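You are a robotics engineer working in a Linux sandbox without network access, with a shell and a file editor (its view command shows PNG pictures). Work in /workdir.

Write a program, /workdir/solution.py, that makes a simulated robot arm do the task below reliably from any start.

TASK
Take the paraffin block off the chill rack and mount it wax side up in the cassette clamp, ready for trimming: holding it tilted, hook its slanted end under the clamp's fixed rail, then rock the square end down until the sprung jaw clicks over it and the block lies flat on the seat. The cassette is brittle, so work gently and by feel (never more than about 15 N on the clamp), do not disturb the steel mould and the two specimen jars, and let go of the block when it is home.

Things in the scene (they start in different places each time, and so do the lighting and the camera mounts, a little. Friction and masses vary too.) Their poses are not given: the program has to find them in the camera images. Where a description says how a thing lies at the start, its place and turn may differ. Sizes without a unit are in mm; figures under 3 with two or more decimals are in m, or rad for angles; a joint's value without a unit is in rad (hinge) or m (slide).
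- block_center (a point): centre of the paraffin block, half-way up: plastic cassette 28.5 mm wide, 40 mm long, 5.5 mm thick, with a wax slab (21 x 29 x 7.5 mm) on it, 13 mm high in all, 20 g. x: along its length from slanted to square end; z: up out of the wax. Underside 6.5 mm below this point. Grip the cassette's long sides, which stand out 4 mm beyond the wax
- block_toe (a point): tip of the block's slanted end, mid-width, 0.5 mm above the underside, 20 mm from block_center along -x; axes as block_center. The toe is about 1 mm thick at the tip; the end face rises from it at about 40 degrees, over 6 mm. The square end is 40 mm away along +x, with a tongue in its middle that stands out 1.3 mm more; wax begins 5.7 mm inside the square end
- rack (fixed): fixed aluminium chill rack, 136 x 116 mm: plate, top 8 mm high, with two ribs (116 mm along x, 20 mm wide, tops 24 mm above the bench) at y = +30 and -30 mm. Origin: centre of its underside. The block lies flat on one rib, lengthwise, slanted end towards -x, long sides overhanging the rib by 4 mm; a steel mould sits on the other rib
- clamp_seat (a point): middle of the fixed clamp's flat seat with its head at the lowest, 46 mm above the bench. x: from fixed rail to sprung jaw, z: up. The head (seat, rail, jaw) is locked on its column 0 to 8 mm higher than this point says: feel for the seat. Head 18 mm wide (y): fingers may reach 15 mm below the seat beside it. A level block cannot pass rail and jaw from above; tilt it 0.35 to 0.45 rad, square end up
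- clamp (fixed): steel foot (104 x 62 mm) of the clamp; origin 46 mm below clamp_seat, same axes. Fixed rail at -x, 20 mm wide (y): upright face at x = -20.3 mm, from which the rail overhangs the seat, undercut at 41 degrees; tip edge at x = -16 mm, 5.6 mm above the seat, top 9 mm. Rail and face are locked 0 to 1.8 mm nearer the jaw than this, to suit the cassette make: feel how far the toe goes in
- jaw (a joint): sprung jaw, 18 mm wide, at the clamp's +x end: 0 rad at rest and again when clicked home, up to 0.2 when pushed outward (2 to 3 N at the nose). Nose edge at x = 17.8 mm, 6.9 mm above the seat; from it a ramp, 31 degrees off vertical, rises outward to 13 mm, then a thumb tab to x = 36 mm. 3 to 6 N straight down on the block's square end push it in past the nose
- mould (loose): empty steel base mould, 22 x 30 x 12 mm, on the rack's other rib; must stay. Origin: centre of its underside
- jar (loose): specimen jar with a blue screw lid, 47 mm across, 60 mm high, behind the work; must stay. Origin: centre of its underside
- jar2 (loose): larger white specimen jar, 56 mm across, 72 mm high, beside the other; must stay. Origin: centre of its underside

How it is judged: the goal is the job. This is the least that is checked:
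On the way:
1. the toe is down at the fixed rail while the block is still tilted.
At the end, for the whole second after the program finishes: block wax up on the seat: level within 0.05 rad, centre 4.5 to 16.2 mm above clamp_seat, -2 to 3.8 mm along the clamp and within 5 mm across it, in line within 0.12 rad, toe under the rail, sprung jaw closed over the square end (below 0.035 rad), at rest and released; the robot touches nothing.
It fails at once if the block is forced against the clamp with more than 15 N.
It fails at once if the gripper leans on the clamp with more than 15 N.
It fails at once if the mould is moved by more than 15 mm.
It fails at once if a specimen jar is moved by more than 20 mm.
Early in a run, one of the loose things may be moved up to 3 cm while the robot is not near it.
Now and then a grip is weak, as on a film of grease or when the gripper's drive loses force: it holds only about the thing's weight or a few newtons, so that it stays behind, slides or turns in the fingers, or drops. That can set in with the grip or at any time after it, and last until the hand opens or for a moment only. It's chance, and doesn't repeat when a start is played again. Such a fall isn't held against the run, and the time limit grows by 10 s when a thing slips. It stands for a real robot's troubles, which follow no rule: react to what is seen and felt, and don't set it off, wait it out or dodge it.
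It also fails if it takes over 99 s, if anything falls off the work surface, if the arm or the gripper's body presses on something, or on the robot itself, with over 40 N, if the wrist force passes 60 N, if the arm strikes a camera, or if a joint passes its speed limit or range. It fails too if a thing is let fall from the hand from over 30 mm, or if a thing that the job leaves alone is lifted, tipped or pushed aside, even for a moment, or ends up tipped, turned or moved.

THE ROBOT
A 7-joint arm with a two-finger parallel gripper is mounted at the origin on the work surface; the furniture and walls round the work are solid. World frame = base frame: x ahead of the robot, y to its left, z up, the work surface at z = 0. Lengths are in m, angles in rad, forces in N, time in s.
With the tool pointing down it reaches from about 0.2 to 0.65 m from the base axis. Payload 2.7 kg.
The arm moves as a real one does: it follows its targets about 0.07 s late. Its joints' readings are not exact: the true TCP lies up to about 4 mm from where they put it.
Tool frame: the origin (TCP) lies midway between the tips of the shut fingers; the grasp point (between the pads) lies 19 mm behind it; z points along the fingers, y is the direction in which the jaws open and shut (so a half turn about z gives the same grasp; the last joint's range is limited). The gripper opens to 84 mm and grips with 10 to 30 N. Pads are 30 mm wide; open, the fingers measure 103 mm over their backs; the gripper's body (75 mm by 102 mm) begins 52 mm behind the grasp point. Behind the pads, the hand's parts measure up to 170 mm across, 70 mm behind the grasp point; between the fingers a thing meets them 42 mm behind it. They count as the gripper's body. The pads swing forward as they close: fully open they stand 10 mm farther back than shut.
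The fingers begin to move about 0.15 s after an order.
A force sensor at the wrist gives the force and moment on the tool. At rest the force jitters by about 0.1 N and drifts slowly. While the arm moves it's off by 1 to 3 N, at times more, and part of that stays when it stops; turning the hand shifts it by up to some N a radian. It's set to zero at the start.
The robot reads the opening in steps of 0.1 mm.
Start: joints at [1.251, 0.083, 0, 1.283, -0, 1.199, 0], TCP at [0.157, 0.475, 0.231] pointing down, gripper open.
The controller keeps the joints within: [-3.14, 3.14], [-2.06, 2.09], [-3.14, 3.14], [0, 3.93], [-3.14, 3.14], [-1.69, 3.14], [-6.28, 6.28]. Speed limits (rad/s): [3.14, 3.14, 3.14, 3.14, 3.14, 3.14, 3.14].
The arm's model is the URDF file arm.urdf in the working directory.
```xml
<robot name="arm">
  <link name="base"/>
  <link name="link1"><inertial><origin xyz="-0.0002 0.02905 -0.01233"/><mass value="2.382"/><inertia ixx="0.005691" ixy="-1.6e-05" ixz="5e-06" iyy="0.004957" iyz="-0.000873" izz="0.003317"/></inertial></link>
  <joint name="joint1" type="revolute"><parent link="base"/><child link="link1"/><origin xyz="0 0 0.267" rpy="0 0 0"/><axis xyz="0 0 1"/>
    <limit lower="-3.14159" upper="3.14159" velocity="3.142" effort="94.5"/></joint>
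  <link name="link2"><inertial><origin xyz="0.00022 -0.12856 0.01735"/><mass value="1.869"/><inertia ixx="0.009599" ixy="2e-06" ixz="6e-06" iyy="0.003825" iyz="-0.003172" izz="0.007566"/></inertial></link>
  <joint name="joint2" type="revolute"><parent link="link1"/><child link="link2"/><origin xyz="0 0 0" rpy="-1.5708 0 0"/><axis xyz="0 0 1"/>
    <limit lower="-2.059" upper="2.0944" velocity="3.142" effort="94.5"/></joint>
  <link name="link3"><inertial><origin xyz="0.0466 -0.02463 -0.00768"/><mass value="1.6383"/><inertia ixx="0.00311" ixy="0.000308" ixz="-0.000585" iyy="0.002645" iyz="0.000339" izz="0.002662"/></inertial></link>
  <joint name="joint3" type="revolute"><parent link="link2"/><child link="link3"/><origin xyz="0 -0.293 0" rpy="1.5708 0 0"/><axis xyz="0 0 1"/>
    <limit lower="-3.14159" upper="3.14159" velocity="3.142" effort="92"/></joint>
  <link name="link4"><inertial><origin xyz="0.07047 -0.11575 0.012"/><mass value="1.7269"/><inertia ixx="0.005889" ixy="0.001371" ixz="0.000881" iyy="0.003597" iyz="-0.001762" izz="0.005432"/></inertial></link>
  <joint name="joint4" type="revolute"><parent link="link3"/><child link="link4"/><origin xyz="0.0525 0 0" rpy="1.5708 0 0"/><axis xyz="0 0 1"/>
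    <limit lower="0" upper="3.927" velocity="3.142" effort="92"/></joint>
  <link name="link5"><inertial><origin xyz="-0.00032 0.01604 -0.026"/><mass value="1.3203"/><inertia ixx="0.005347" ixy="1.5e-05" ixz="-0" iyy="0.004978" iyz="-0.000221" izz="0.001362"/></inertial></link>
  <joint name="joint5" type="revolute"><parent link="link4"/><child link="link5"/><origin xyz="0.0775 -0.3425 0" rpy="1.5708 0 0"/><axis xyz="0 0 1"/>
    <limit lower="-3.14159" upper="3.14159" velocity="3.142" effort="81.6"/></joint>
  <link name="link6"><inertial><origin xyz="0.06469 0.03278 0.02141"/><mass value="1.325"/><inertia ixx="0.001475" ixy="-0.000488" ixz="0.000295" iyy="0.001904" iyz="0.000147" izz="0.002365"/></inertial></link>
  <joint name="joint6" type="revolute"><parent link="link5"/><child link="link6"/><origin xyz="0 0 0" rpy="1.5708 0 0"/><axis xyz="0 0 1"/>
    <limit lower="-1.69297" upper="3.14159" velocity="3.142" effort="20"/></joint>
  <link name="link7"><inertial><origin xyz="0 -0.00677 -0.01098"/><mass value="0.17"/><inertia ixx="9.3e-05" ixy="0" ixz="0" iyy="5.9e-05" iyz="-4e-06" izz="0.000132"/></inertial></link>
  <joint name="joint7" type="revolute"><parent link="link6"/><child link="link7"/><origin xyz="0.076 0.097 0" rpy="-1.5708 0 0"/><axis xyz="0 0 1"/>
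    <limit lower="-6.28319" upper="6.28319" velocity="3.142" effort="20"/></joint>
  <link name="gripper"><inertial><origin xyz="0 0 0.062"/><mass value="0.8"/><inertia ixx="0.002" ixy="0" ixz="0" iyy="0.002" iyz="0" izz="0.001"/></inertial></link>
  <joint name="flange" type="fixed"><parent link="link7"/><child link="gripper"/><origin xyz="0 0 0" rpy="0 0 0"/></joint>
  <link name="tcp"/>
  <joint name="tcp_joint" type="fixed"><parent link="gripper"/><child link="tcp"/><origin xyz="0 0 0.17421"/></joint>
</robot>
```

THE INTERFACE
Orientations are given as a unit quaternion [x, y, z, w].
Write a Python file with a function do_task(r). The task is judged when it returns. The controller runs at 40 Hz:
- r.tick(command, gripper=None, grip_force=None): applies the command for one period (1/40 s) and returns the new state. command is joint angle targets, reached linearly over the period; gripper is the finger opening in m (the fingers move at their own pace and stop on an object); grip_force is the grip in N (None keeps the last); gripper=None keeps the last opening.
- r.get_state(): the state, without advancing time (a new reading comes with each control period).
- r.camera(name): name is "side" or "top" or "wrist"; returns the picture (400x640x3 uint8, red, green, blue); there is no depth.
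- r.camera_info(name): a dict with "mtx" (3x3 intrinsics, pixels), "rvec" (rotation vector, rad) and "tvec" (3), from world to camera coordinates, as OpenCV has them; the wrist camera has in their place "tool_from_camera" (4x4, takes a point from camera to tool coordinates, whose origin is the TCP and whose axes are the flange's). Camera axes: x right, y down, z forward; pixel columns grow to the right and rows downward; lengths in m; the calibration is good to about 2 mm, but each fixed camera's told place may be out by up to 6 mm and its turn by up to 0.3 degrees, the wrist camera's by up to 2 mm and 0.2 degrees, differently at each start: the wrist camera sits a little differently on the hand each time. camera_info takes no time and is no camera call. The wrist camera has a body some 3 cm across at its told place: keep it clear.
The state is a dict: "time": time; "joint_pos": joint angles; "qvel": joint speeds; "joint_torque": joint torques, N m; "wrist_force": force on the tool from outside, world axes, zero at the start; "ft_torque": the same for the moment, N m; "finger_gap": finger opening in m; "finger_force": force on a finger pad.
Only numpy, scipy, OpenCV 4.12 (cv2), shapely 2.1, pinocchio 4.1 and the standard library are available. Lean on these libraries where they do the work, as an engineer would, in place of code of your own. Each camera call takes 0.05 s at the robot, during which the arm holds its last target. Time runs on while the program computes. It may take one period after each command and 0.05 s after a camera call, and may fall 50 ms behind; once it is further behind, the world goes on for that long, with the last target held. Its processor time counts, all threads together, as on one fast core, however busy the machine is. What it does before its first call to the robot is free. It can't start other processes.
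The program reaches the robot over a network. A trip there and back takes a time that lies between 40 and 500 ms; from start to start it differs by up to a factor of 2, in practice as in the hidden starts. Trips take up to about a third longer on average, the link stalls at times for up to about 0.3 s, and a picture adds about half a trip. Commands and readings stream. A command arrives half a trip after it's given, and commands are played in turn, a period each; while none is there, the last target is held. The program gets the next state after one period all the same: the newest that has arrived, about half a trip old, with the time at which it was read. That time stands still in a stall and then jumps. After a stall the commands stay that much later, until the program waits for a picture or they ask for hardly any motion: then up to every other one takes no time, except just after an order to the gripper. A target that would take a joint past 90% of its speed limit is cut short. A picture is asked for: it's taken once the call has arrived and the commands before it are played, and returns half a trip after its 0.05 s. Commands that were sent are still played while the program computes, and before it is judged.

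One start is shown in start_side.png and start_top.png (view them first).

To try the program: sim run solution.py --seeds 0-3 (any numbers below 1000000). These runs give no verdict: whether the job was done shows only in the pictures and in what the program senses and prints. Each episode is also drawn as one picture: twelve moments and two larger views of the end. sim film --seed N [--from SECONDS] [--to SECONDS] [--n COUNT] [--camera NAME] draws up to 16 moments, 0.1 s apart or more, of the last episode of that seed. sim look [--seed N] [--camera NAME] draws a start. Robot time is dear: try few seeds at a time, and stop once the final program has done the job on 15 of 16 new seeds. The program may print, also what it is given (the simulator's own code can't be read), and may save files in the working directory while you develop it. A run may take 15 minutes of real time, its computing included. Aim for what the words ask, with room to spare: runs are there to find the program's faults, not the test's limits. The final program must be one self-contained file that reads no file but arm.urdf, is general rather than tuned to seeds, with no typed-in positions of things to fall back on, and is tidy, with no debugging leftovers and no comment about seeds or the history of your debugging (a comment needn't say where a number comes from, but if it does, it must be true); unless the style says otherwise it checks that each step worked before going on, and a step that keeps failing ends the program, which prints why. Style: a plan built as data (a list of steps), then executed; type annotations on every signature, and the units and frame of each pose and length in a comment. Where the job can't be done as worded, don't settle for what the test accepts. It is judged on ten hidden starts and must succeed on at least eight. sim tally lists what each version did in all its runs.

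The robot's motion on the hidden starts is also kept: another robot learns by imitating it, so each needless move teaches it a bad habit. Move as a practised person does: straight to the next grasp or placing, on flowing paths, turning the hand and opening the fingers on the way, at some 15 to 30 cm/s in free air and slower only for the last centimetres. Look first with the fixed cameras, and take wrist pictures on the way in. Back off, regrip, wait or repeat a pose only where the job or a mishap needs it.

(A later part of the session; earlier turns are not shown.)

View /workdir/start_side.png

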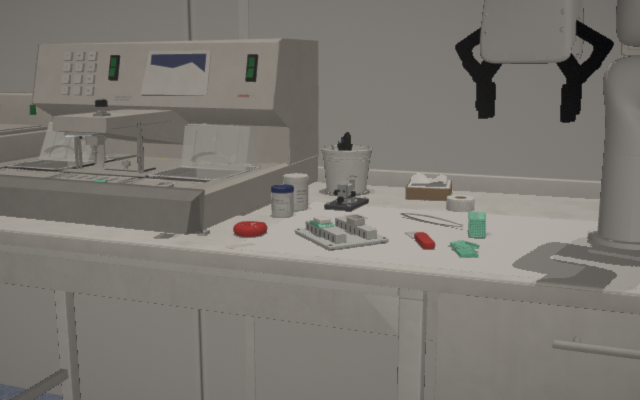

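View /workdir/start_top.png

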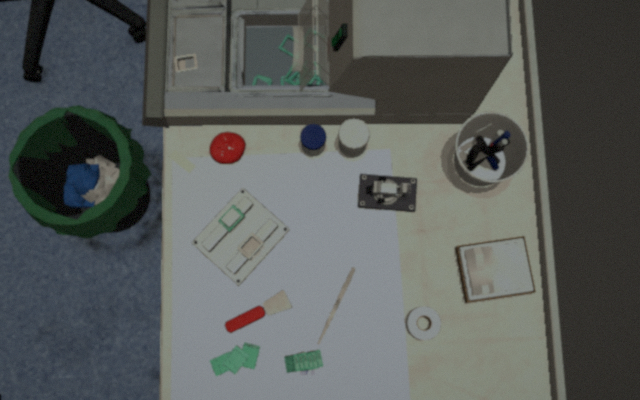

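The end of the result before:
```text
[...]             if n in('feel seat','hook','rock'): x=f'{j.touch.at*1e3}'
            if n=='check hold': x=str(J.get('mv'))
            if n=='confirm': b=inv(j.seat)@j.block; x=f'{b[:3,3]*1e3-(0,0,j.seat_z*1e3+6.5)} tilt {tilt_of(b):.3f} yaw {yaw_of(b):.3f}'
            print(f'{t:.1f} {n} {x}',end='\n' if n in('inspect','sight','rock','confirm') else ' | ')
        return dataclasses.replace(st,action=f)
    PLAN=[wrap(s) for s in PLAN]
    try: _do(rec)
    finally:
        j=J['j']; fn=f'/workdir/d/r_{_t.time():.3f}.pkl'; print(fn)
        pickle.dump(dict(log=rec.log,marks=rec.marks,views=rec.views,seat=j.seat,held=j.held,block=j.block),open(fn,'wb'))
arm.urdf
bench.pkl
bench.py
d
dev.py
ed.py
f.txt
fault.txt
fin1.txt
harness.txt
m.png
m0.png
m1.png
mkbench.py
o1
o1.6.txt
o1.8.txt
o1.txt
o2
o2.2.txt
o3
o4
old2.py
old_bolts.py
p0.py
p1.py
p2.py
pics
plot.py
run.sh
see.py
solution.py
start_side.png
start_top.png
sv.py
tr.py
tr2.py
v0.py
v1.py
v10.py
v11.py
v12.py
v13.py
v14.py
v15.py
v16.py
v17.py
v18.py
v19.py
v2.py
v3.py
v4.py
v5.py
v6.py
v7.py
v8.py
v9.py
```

```bash
cd /workdir && sed -n 308,662p solution.py
```

```bash
cd /workdir && diff old2.py solution.py; for A in 0 .35; do python3 bench.py solution $A b; done; python3 bench.py old2 0 b
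```

```text
    def cost(step: Array, scale: float) -> Array:
        error = misfit(step)
        return np.r_[np.sign(error) * scale * np.sqrt(np.log1p((error / scale) ** 2)), step]

    start = pose(middle(patch.border) - middle(outline(view, guess, cassette))) @ guess  # world
    step = np.zeros(6)
    for scale in (3.0, 0.6):  # pixels
        step = least_squares(cost, step, args=(scale,), method="lm", xtol=1e-3, ftol=1e-3, max_nfev=100).x
    block = nudged(start, step * spread)  # world
    model = np.zeros_like(patch.mask)
    for solid, value in ((cassette, 1), (WAX, 0)):
        cv2.fillConvexPoly(model, np.int32(16 * outline(view, block, solid)), value, shift=4)
    if (cv2.dilate(model, np.ones((3, 3), np.uint8)) & patch.mask).sum() < 0.75 * patch.mask.sum():
        return Fit(block, 0.0)  # green where the wax should be: an empty cassette, or the block's underside
    overlap = (model & patch.mask).sum() / (model & patch.visible | patch.mask).sum()
    return Fit(block, float(np.sqrt(overlap * np.mean(np.abs(misfit(step)) < 1.0))))


def best_fit(view: View, patches: Sequence[Patch], guesses: Sequence[Array], spread: Array,
             width: float = np.inf) -> Optional[Fit]:
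    """The best fit from several guesses (block poses, world), or None if none looks like the block."""
    fits = []
    for patch, guess in itertools.product(patches, guesses):
        fits.append(fit_block(view, patch, guess, spread, width))
        if fits[-1].quality > 0.82:
            break
    return max((fit for fit in fits if fit.quality > 0.65), key=lambda fit: fit.quality, default=None)


def shows_holes(view: View, block: Array) -> bool:
    """Whether the -x end of block (world) has the rows of holes that mark the square end."""
    excess = greenness(view.image)[0]
    across = np.arange(0, 12.1, 0.25) * MM  # m, block y, to either side of the middle
    window = np.hanning(len(across)) / np.hanning(len(across)).sum()
    for along in np.arange(-20, -15.9, 0.5) * MM:  # m, block x
        points = np.array([[(along, side * y, -MM) for y in across] for side in (-1, 1)])
        pixels = view.project(apply(block, points))
        rows = map_coordinates(excess, (pixels[..., 1], pixels[..., 0]), order=1)
        mean = rows @ window
        ripple = 2 * np.abs((rows - mean[:, None]) * np.exp(2j * np.pi * across / HOLE_PITCH) @ window)
        if np.all((mean > GREEN_LEVEL) & (ripple > 0.06 * mean)):  # a shadow's edge ripples one side only
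            return True
    return False


def toe_hidden(view: View, block: Array) -> bool:
    """Whether something covers the middle of the slanted face of block (world)."""
    face = MM * np.array([(-17.8, y, -3.7) for y in range(-7, 8)])  # m, block frame
    pixels = view.project(apply(block, face))
    return bool(np.median(map_coordinates(greenness(view.image)[1], pixels.T[::-1], order=1)) < GREEN_LEVEL)


def fit_clamp(view: View, guess: Array) -> Optional[Array]:
    """Clamp pose (world) from the outline of its dark foot, searched for round guess (world)."""
    pitch, half = MM, (84, 64)  # m per pixel; pixels along clamp x and y
    plan = view.flat(guess @ pose((0, 0, FOOT[:, 2].max())), half, pitch).mean(2, np.float32)
    shade = 0.62 * float(np.percentile(plan, 95))  # all that is paler counts alike, so shadows leave no edges
    plan = np.log(np.minimum(plan, shade) + 10)
    rows, columns = np.mgrid[-42:43, -62:63]
    cells = pitch * np.dstack([columns, rows, 0 * rows])  # m, guess's axes
    matches = []
    for turn in np.linspace(-0.12, 0.12, 9):
        out = (np.abs(apply(pose(yaw=-turn), cells)[..., :2]) - FOOT[:, :2].max(0)).max(2) / (2 * MM)
        template = np.float32(out * np.exp(-out * out / 2))  # dark inside the outline, pale outside
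        _, score, _, at = cv2.minMaxLoc(cv2.matchTemplate(plan, template, cv2.TM_CCOEFF))
        matches.append((score, *(np.add(at, (62, 42)) - half) * pitch, turn))
    _, x, y, turn = max(matches)
    clamp = guess @ pose((x, y, 0), turn)  # world

    light = cv2.GaussianBlur(cv2.LUT(view.image, LINEAR_LIGHT).mean(2), (0, 0), 0.7)
    capped = np.log(np.minimum(cv2.GaussianBlur(view.image.mean(2), (0, 0), 0.7), shade) + 10)
    for field, reach in ((capped, 7.0), (capped, 4.0), (light, 2.5), (light, 2.0)):  # pixels
        across = np.arange(-reach, reach + 0.1, 0.25)
        corners, edges = outline(view, clamp, FOOT), []
        for start, side in zip(corners, np.roll(corners, -1, 0) - corners):
            length = np.linalg.norm(side)
            line = start + np.arange(6, length - 6, 2)[:, None] * side / length
            edges.append(line[:, None] + across[:, None] * side[::-1] * (1, -1) / length)
        points = steepest(-field, np.vstack(edges))

        def misfit(change: Array) -> Array:  # change: x, y, z (mm) and yaw (rad), clamp frame
            return beyond(outline(view, clamp @ pose(change[:3] * MM, change[3]), FOOT), points)

        fit = least_squares(misfit, np.zeros(4), loss="cauchy", f_scale=reach / 5, x_scale=(1, 1, 1, 0.02))
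        clamp = clamp @ pose(fit.x[:3] * MM, fit.x[3])
    return clamp if np.mean(np.abs(fit.fun) < 0.8) > 0.75 and abs(clamp[2, 3]) < 12 * MM else None


# ------------------------------------------------------------------------------------------ motion

class Arm:
    """Streams tool poses to the robot and keeps its newest readings."""

    def __init__(self, robot: Any) -> None:
        self.model = pin.buildModelFromUrdf("arm.urdf")
        self.data = self.model.createData()
        self.tcp = self.model.getFrameId("tcp")
        self.robot = robot
        self.state = robot.get_state()
        self.joints = np.array(self.state["joint_pos"])  # rad, the last command
        self.previous = self.joints                      # rad, the command before it
        self.forces = deque([np.zeros(3)], maxlen=6)     # N, world axes, the newest last

    def forward(self, joints: Array) -> Array:
        """Tool pose (world) at the given joint angles."""
        pin.framesForwardKinematics(self.model, self.data, np.asarray(joints))
        return self.data.oMf[self.tcp].homogeneous.copy()

    def solve(self, tool: Array, joints: Array) -> Array:
        """Joint angles near joints for a tool pose (world); joint 3 is left alone, keeping the elbow up."""
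        for _ in range(30):
            now = self.forward(joints)
            error = np.r_[tool[:3, 3] - now[:3, 3], pin.log3(tool[:3, :3] @ now[:3, :3].T)]
            if np.abs(error).max() < 2e-6:
                break
            jacobian = pin.computeFrameJacobian(self.model, self.data, joints, self.tcp, pin.LOCAL_WORLD_ALIGNED)
            jacobian[:, 2] = 0
            joints = joints + jacobian.T @ np.linalg.solve(jacobian @ jacobian.T + 1e-5 * np.eye(6), error)
        margin = np.minimum(joints - self.model.lowerPositionLimit, self.model.upperPositionLimit - joints)
        if np.abs(error).max() > 1e-3 or margin.min() < 0.03:
            raise Mishap("the place is out of the arm's reach")
        return joints

    @property
    def target(self) -> Array:
        """Commanded tool pose (world)."""
        return self.forward(self.joints)

    @property
    def tool(self) -> Array:
        """Tool pose (world) in the newest reading."""
        return self.forward(self.state["joint_pos"])

    @property
    def gap(self) -> float:
        """Opening between the pads (m)."""
        return self.state["finger_gap"]

    @property
    def squeeze(self) -> float:
        """Force on a pad (N)."""
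        return self.state["finger_force"]

    @property
    def firm(self) -> bool:
        """Whether the pads are on the cassette's sides and pressing as ordered."""
        return CASSETTE_GAP[0] < self.gap < CASSETTE_GAP[1] and self.squeeze > 0.6 * GRIP_FORCE

    def force(self, readings: int = 3) -> Array:
        """Force on the tool (N, world axes), averaged over the newest readings."""
        return np.mean(list(self.forces)[-readings:], axis=0)

    def tick(self, joints: Array, gap: Optional[float] = None) -> None:
        """Command joint angles for one period and, if given, a finger opening (m)."""
        self.state = self.robot.tick(joints, gap, GRIP_FORCE)
        self.previous, self.joints = self.joints, joints
        self.forces.append(np.array(self.state["wrist_force"]))

    def send(self, tool: Array) -> None:
        """Command a tool pose (world) for one period."""
        self.tick(self.solve(tool, self.joints))

    def wait_for(self, done: Callable[[], bool], timeout: float, gap: Optional[float] = None) -> bool:
        """Hold still, the fingers ordered to gap (m), until done; False if the time runs out."""
        for _ in range(int(timeout / DT)):
            self.tick(self.joints, gap)
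            gap = None
            if done():
                return True
        return False

    def settle(self) -> None:
        """Wait until the readings show the arm at rest on its target."""
        self.wait_for(lambda: np.linalg.norm((self.tool - self.target)[:3, 3]) < 0.15 * MM
                      and np.abs(self.state["qvel"]).max() < 0.004, 1.2)

    def brake(self) -> None:
        """Bring a move to rest within a few periods."""
        speed = self.joints - self.previous  # rad per period
        for share in np.linspace(0.85, 0, 7):
            self.tick(self.joints + share * speed)

    def glide(self, goal: Array, speed: float, via: Sequence[Array] = (), point: Array = np.eye(4),
              turn: tuple[float, float] = (0.0, 1.0), gap: Optional[float] = None,
              watch: Callable[[], None] = lambda: None) -> None:
        """Move the frame point (tool) to goal (world) at speed (m/s), on a curve shaped by via (m, world).

        The hand turns over the share of the path given by turn, and the fingers go to gap (m) on
        the way. watch runs every period and may raise Mishap, which brakes the arm.
        """
        start = self.target @ point  # world
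        control = np.array([start[:3, 3], *via, goal[:3, 3]])
        degree = min(3, len(control) - 1)
        knots = np.r_[[0] * degree, np.linspace(0, 1, len(control) - degree + 1), [1] * degree]
        curve = BSpline(knots, control, degree)(np.linspace(0, 1, 200))
        arc = np.r_[0, np.cumsum(np.linalg.norm(np.diff(curve, axis=0), axis=1) + 1e-9)]  # m
        spin = (yaw_of(goal) - yaw_of(start) + np.pi) % (2 * np.pi) - np.pi  # rad, about world z
        if abs(self.joints[6] - spin) > 5.3:  # the last joint would near its stop: go round the other way
            spin -= 2 * np.pi * np.sign(spin)
        lean = pin.log3((pose(yaw=spin) @ start)[:3, :3].T @ goal[:3, :3])  # rad, in the moving frame
        angle = np.hypot(spin, np.linalg.norm(lean))
        if arc[-1] < 0.5 * MM and angle < 0.005:
            return

        ramp = 0.45  # s, to speed up and to slow down
        cruise = max(arc[-1] / speed, angle / (TURN_SPEED * (turn[1] - turn[0])), ramp)  # s
        times = np.arange(DT, cruise + ramp, DT)
        pace = ease(times / ramp) * ease((cruise + ramp - times) / ramp)
        zero, back = self.force(), inv(point)
        try:
            for share in np.cumsum(pace) / pace.sum():
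                turned = ease((share - turn[0]) / (turn[1] - turn[0]))
                frame = pose([np.interp(share * arc[-1], arc, axis) for axis in curve.T], spin * turned)
                frame[:3, :3] = frame[:3, :3] @ start[:3, :3] @ pin.exp3(lean * turned)
                joints, before = self.solve(frame @ back, self.joints), self.joints
                parts = int(np.abs(joints - before).max() / (2.4 * DT)) + 1  # keeps joints under 2.4 rad/s
                for part in range(1, parts + 1):
                    self.tick(before + (joints - before) * part / parts, gap)
                    gap = None
                watch()
                if np.linalg.norm(self.force() - zero) > BUMP_LIMIT:
                    raise Mishap("the hand bumped into something")
        except Mishap:
            self.brake()
            raise

    def top_view(self) -> View:
        info = self.robot.camera_info("top")
        extrinsic = np.c_[cv2.Rodrigues(np.array(info["rvec"], float))[0], info["tvec"]]
        return View(self.robot.camera("top"), np.array(info["mtx"]) @ extrinsic)

    def wrist_view(self) -> View:
        for _ in range(3):  # the arm follows its target a little late
            self.tick(self.joints)
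        image, info = self.robot.camera("wrist"), self.robot.camera_info("wrist")
        self.state = self.robot.get_state()
        return View(image, np.array(info["mtx"]) @ inv(self.target @ np.array(info["tool_from_camera"]))[:3])


class Touch:
    """Leads a frame on the hand through the xz plane of a reference frame, feeling as it goes.

    The readings come late, so the force is bounded by how far the command may lead the measured
    position: the arm yields like a spring, of about 6 N/mm up and down and 2 to 5 N/mm sideways.
    """

    def __init__(self, arm: Arm, reference: Array, point: Array, watch: Callable[[], None] = lambda: None) -> None:
        self.arm = arm
        self.watch = watch          # runs every period and may raise Mishap
        self.reference = reference  # world
        self.point = point          # tool
        arm.settle()
        self.zero = arm.force(4)    # N, world axes
        self.start = inv(reference) @ arm.target @ point                # reference frame
        self.x, self.z = self.start[0, 3], self.start[2, 3]             # m, commanded, reference frame
        self.tilt = tilt_of(self.start)                                 # rad, commanded
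        self.at = self.start[:3, 3]                                     # m, measured, reference frame
        self.force = np.zeros(3)                                        # N, reference axes

    def step(self) -> None:
        """Command x, z and tilt for one period, and take the newest readings."""
        frame = pose((self.x, self.start[1, 3], self.z), tilt=self.tilt - tilt_of(self.start))
        frame[:3, :3] = frame[:3, :3] @ self.start[:3, :3]
        self.arm.send(self.reference @ frame @ inv(self.point))
        self.at = (inv(self.reference) @ self.arm.tool @ self.point)[:3, 3]
        self.force = self.reference[:3, :3].T @ (self.arm.force() - self.zero)
        self.watch()
        if np.linalg.norm(self.force) > CONTACT_LIMIT:
            raise Mishap(f"the contact force rose to {np.linalg.norm(self.force):.0f} N")

    def descend(self, floor: float) -> bool:
        """Go down until something is felt; False if floor (m, reference z) is reached first."""
        for _ in range(int(12 / DT)):
            self.z = min(self.z, max(self.z - FEEL_SPEED * DT, self.at[2] - 1.1 * MM, floor))
            self.step()
            if self.force[2] > 2.1:
                return True
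            if self.at[2] < floor + 0.5 * MM:
                break
        return False

    def press(self, least: float, most: float) -> None:
        """Steer the command to lie between least and most (m) below the measured height."""
        wanted = np.clip(self.z, self.at[2] - most, self.at[2] - least)
        self.z += np.clip(wanted - self.z, -2 * MM * DT, 5 * MM * DT)


# ------------------------------------------------------------------------------------------- steps

class Job:
    """What is known of the scene, and the steps that act on it. A step that fails raises Mishap."""

    def __init__(self, arm: Arm) -> None:
        self.arm = arm
        self.block = np.eye(4)                   # world, where it was last seen or felt
        self.clamp = np.eye(4)                   # world
        self.held = inv(GRASP)                   # block in the tool frame, as the wrist camera has it
        self.lowest_look = 0.0                   # m, world z of the TCP for pictures of the block
        self.seat_z: Optional[float] = None      # m, seat frame: the seat's height as felt
        self.flat_at = 0.0                       # rad: the commanded tilt at which the block will lie flat
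        self.sighted_grip = (0.0, 0.0)           # N and m: squeeze and gap when the block was sighted
        self.clamp_sighted = False               # the wrist camera has located the clamp
        self.racked = True                       # the block still lies on its rib, untouched
        self.level = True                        # the block lay level when it was gripped
        self.hooked = False                      # the block was seen with its toe under the rail
        self.on_seat = False                     # the block was found with its toe already on the seat
        self.touch: Optional[Touch] = None       # the contact in progress on the clamp

    @property
    def seat(self) -> Array:
        """Seat frame (world)."""
        return self.clamp @ SEAT

    @property
    def look_pose(self) -> Array:
        """Tool pose (world) above the block, from which the wrist camera sees it well."""
        tool = pose(self.block[:3, 3] + (0, 0, LOOK_HEIGHT), yaw_of(self.block)) @ GRASP
        tool[2, 3] = max(tool[2, 3], self.lowest_look)
        return tool

    @property
    def rail(self) -> Optional[Array]:
        """Corners (m, world) of a box round the rail's lip, which hides a hooked toe."""
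        if not self.clamp_sighted:
            return None
        low, high = (0.0, HEAD_TRAVEL) if self.seat_z is None else (self.seat_z, self.seat_z)
        return apply(self.seat, np.array(list(itertools.product(
            (-30 * MM, -13.5 * MM), (-11.3 * MM, 11.3 * MM), (low + 5 * MM, high + 9 * MM)))))

    def over_seat(self, block: Array) -> bool:
        """Whether the centre of block (world) is on or above the clamp's head."""
        x, y, z = (inv(self.seat) @ block)[:3, 3]  # m, seat frame
        return bool(abs(x) < 30 * MM and abs(y) < 10 * MM and z > 0)

    def check_grip(self) -> None:
        """Follow the block while it is in the fingers, and raise Dropped once it is not."""
        if self.arm.gap < EMPTY_GAP:
            raise Dropped("the block slipped out of the fingers")
        self.block = self.arm.tool @ self.held

    def check_firm(self) -> None:
        """As check_grip, and raise Mishap if the grip is weak or not on the cassette."""
        self.check_grip()
        if not self.arm.firm:
            raise Mishap(f"the grip is not firm: {self.arm.squeeze:.0f} N at {self.arm.gap / MM:.1f} mm")

    def check_unchanged(self) -> None:
        """Raise Mishap if the grip has changed since the block was sighted, as it may then have slid."""
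        self.check_grip()
        squeeze, gap = self.sighted_grip
        if abs(self.arm.squeeze - squeeze) > 4.0 or abs(self.arm.gap - gap) > 1.5 * MM:
            raise Mishap(f"the grip changed from {squeeze:.0f} to {self.arm.squeeze:.0f} N")

    def locate(self, view: View) -> None:
        """Update the block's pose from a wrist picture."""
```

```text
125c125,126
< LINEAR_LIGHT = np.float32(255 * np.linspace(0, 1, 256) ** 2.2)
---
> LINEAR_LIGHT = np.float32(np.linspace(0, 1, 256) ** 2.2)
> GREEN_LEVEL = 0.055  # least greenness of the cassette
150c151
<                                    borderMode=cv2.BORDER_REPLICATE).astype(np.float32)
---
>                                    borderMode=cv2.BORDER_REPLICATE)
168,185c169,180
< def balanced(image: Array) -> tuple[Array, Array, Array]:
<     """Smoothed red, green and blue planes, the red scaled so that pale things have as much as of green."""
<     red, green, blue = cv2.split(cv2.GaussianBlur(image.astype(np.float32), (0, 0), 0.7))
<     sample_red, sample_green = red[::4, ::4], green[::4, ::4]
<     pale = sample_green >= np.median(sample_green)
<     return red * float(np.median(sample_green[pale] / (sample_red[pale] + 1))), green, blue
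< 
< 
< def greenness(image: Array) -> Array:
<     """How green each pixel is, in light or in shadow: about 0.25 on the cassette and 0 on grey."""
<     red, green, blue = balanced(image)
<     return (green - red) / (green + red + 40) * (blue < green + 8)
< 
< 
< def green_excess(image: Array) -> Array:
<     """Green less red, in linear light."""
<     red, green, _ = balanced(cv2.LUT(image, LINEAR_LIGHT))
<     return green - red
---
> def greenness(image: Array) -> tuple[Array, Array]:
>     """Green less red, as a share of the light on pale things, and the same where the hue is the cassette's.
> 
>     It is 0 on grey, and from about 0.1 in shadow to 0.6 in full light on the cassette. Glare, which
>     adds to all three colours, cancels out.
>     """
>     light = cv2.GaussianBlur(cv2.LUT(image, LINEAR_LIGHT), (0, 0), 0.7)
>     sample = light[::4, ::4].reshape(-1, 3) + 1e-3
>     pale = sample[sample[:, 1] >= np.median(sample[:, 1])]
>     red, green, blue = cv2.split(light * (np.median(pale[:, 1:2] / pale, axis=0) / np.median(pale[:, 1])))
>     excess = green - red
>     return excess, np.maximum(excess, 0) * (blue - red < 0.85 * excess)
218c213
<                               lambda plan: np.maximum(greenness(plan), 0.0))
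---
>                               lambda plan: greenness(plan)[1])
242,243c237,239
<     excess = green_excess(view.image)
<     green = cv2.morphologyEx(np.uint8(greenness(view.image) > 0.085), cv2.MORPH_CLOSE, np.ones((3, 3), np.uint8))
---
>     excess, green = greenness(view.image)
>     green = np.uint8(green > np.maximum(GREEN_LEVEL, 0.3 * cv2.dilate(green, np.ones((5, 5), np.uint8))))
>     green = cv2.morphologyEx(green, cv2.MORPH_CLOSE, np.ones((3, 3), np.uint8))
248,256c244,250
<     places = {label: view.ground(centres[label], near[2])  # m, world
<               for label in range(1, count) if 30 < stats[label, cv2.CC_STAT_AREA] < 6000}
<     patches = []
<     while places:
<         first = min(places.values(), key=lambda place: np.linalg.norm(place - near))
<         if np.linalg.norm(first - near) > reach:
<             break
<         group = [label for label, place in places.items() if np.linalg.norm(place - first) < 36 * MM]
<         places = {label: place for label, place in places.items() if label not in group}
---
>     distance = {label: np.linalg.norm(view.ground(centres[label], near[2]) - near)  # m
>                 for label in range(1, count) if 20 < stats[label, cv2.CC_STAT_AREA] < 6000}
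>     span = np.linalg.norm(view.project(near + 36 * MM * np.eye(3)) - view.project(near), axis=1).max()  # pixels
>     left, patches = sorted(distance, key=distance.get), []
>     while left and distance[left[0]] < reach:
>         group = [label for label in left if np.linalg.norm(centres[label] - centres[left[0]]) < span]
>         left = [label for label in left if label not in group]
345,346c339,340
<     green = greenness(view.image)
<     across = np.arange(-9, 9.1, 0.25) * MM  # m, block y
---
>     excess = greenness(view.image)[0]
>     across = np.arange(0, 12.1, 0.25) * MM  # m, block y, to either side of the middle
349,353c343,348
<         pixels = view.project(apply(block, np.array([(along, y, -MM) for y in across])))
<         row = map_coordinates(green, pixels.T[::-1], order=1)
<         mean = row @ window
<         ripple = 2 * abs((row - mean) * np.exp(2j * np.pi * across / HOLE_PITCH) @ window)
<         if mean > 0.08 and ripple > 0.06 * mean:
---
>         points = np.array([[(along, side * y, -MM) for y in across] for side in (-1, 1)])
>         pixels = view.project(apply(block, points))
>         rows = map_coordinates(excess, (pixels[..., 1], pixels[..., 0]), order=1)
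>         mean = rows @ window
>         ripple = 2 * np.abs((rows - mean[:, None]) * np.exp(2j * np.pi * across / HOLE_PITCH) @ window)
>         if np.all((mean > GREEN_LEVEL) & (ripple > 0.06 * mean)):  # a shadow's edge ripples one side only
362c357
<     return bool(np.median(map_coordinates(greenness(view.image), pixels.T[::-1], order=1)) < 0.07)
---
>     return bool(np.median(map_coordinates(greenness(view.image)[1], pixels.T[::-1], order=1)) < GREEN_LEVEL)
368c363
<     plan = view.flat(guess @ pose((0, 0, FOOT[:, 2].max())), half, pitch).mean(2)
---
>     plan = view.flat(guess @ pose((0, 0, FOOT[:, 2].max())), half, pitch).mean(2, np.float32)
21 2 sight 0 False
21 3 inspect 0.52 False
21 4 inspect 0.61 False
21 5 sight 0.0 False
21 6 sight 0.0 False
21 7 sight 0.0 False
22 3 sight 0 False
22 4 sight 0 False
33 2 inspect 0.62 False
33 3 inspect 0.65 False
33 4 inspect 0.64 False
33 5 inspect 0.64 False
35 1 rack 0.77 (array([-210.41,  -76.62,  -14.27]), 0.0, False)
35 2 sight 0.73 (array([-0.5 , -0.91,  1.06]), 0.23, False)
35 3 check hold 0.53 False
35 4 inspect 0.0 False
35 5 inspect 0.0 False
35 6 inspect 0.0 False
35 7 confirm 0.81 (array([-2.08, -0.26, 10.15]), 0.12, True)
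== solution 0 b
rack 35 mean [ 0.03  0.01 -0.05  0.    0.92] sd [0.05 0.02 0.1  0.  ] max [0.15 0.06 0.23 0.  ] minq 0.8 FAIL []
sight 38 mean [ 0.44  0.05 -0.49  0.47  0.92] sd [0.37 0.04 0.42 0.52] max [1.08 0.13 1.16 2.08] minq 0.78 FAIL [(19, 3, 0)]
confirm 33 mean [ 0.02  0.01 -0.11  1.02  0.9 ] sd [0.33 0.02 0.18 3.72] max [ 1.18  0.1   0.61 16.61] minq 0.83 FAIL [(0, 3, 'flip'), (2, 3, 'flip'), (12, 7, 0.57), (25, 4, 'flip'), (26, 4, 0.47)]
inspect 34 mean [ 0.    0.01 -0.2   1.32  0.85] sd [0.34 0.04 0.36 5.85] max [ 1.18  0.15  1.64 18.27] minq 0.69 FAIL [(10, 10, 'flip'), (14, 10, 'flip'), (15, 2, 'flip')]
check hold 15 mean [ 0.43  0.05 -0.46  0.43  0.87] sd [0.5  0.05 0.55 0.97] max [1.22 0.14 1.45 2.63] minq 0.77 FAIL [(15, 6, 0.0), (16, 3, 0.54), (22, 7, 0.0), (24, 3, 0.0)]
== solution .35 b
rack 35 mean [ 0.01  0.   -0.01  0.    0.92] sd [0.1  0.02 0.18 0.  ] max [0.25 0.07 0.45 0.  ] minq 0.79 FAIL []
sight 38 mean [ 0.41  0.04 -0.43  0.64  0.91] sd [0.4  0.05 0.46 1.47] max [1.07 0.14 1.14 8.65] minq 0.77 FAIL [(19, 3, 0)]
confirm 29 mean [-0.05 -0.   -0.05  1.74  0.9 ] sd [0.34 0.04 0.23 4.08] max [ 1.36  0.11  0.59 16.4 ] minq 0.78 FAIL [(0, 3, 'flip'), (2, 3, 'flip'), (9, 3, 'flip'), (11, 3, 'flip'), (12, 7, 0.6), (14, 11, 'flip'), (18, 5, 'flip'), (25, 4, 'flip'), (26, 4, 0.6)]
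inspect 34 mean [-0.03  0.01 -0.19  1.6   0.85] sd [0.31 0.05 0.41 4.69] max [ 1.37  0.18  1.91 15.31] minq 0.69 FAIL [(10, 10, 'flip'), (14, 9, 'flip'), (15, 2, 'flip')]
check hold 15 mean [ 0.4   0.05 -0.44  0.42  0.87] sd [0.51 0.05 0.57 0.89] max [1.28 0.13 1.49 2.21] minq 0.74 FAIL [(15, 6, 0.0), (16, 3, 0.37), (22, 7, 0.64), (24, 3, 0.0)]
21 2 sight 0 False
21 3 inspect 0.51 False
21 4 inspect 0.59 False
21 5 sight 0.0 False
21 6 sight 0.48 False
21 7 sight 0.0 False
22 3 sight 0 False
22 4 sight 0 False
33 2 inspect 0.58 False
33 3 inspect 0.59 False
33 4 inspect 0.57 False
33 5 inspect 0.54 False
35 1 rack 0.75 (array([-210.65,  -75.97,  -15.41]), 0.0, False)
35 2 sight 0.73 (array([-3.3 , -1.03,  6.68]), 0.456, False)
35 3 check hold 0.65 False
35 4 inspect 0.57 False
35 5 inspect 0.64 False
35 6 inspect 0.7 (array([ 2.7 ,  0.2 , 14.57]), 0.369, False)
35 7 confirm 0.74 (array([-0.24, -0.31, 10.92]), -0.058, True)
== old2 0 b
rack 35 mean [-0.   -0.   -0.   -0.    0.92] sd [0. 0. 0. 0.] max [0. 0. 0. 0.] minq 0.83 FAIL []
sight 39 mean [ 0.    0.    0.   -0.    0.89] sd [0. 0. 0. 0.] max [0. 0. 0. 0.] minq 0.81 FAIL []
confirm 38 mean [ 0.  -0.  -0.   0.   0.9] sd [0. 0. 0. 0.] max [0. 0. 0. 0.] minq 0.85 FAIL []
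inspect 37 mean [ 0.   -0.    0.    0.    0.82] sd [0. 0. 0. 0.] max [0. 0. 0. 0.] minq 0.66 FAIL []
check hold 19 mean [ 0.    0.   -0.   -0.    0.83] sd [0. 0. 0. 0.] max [0. 0. 0. 0.] minq 0.68 FAIL []
```

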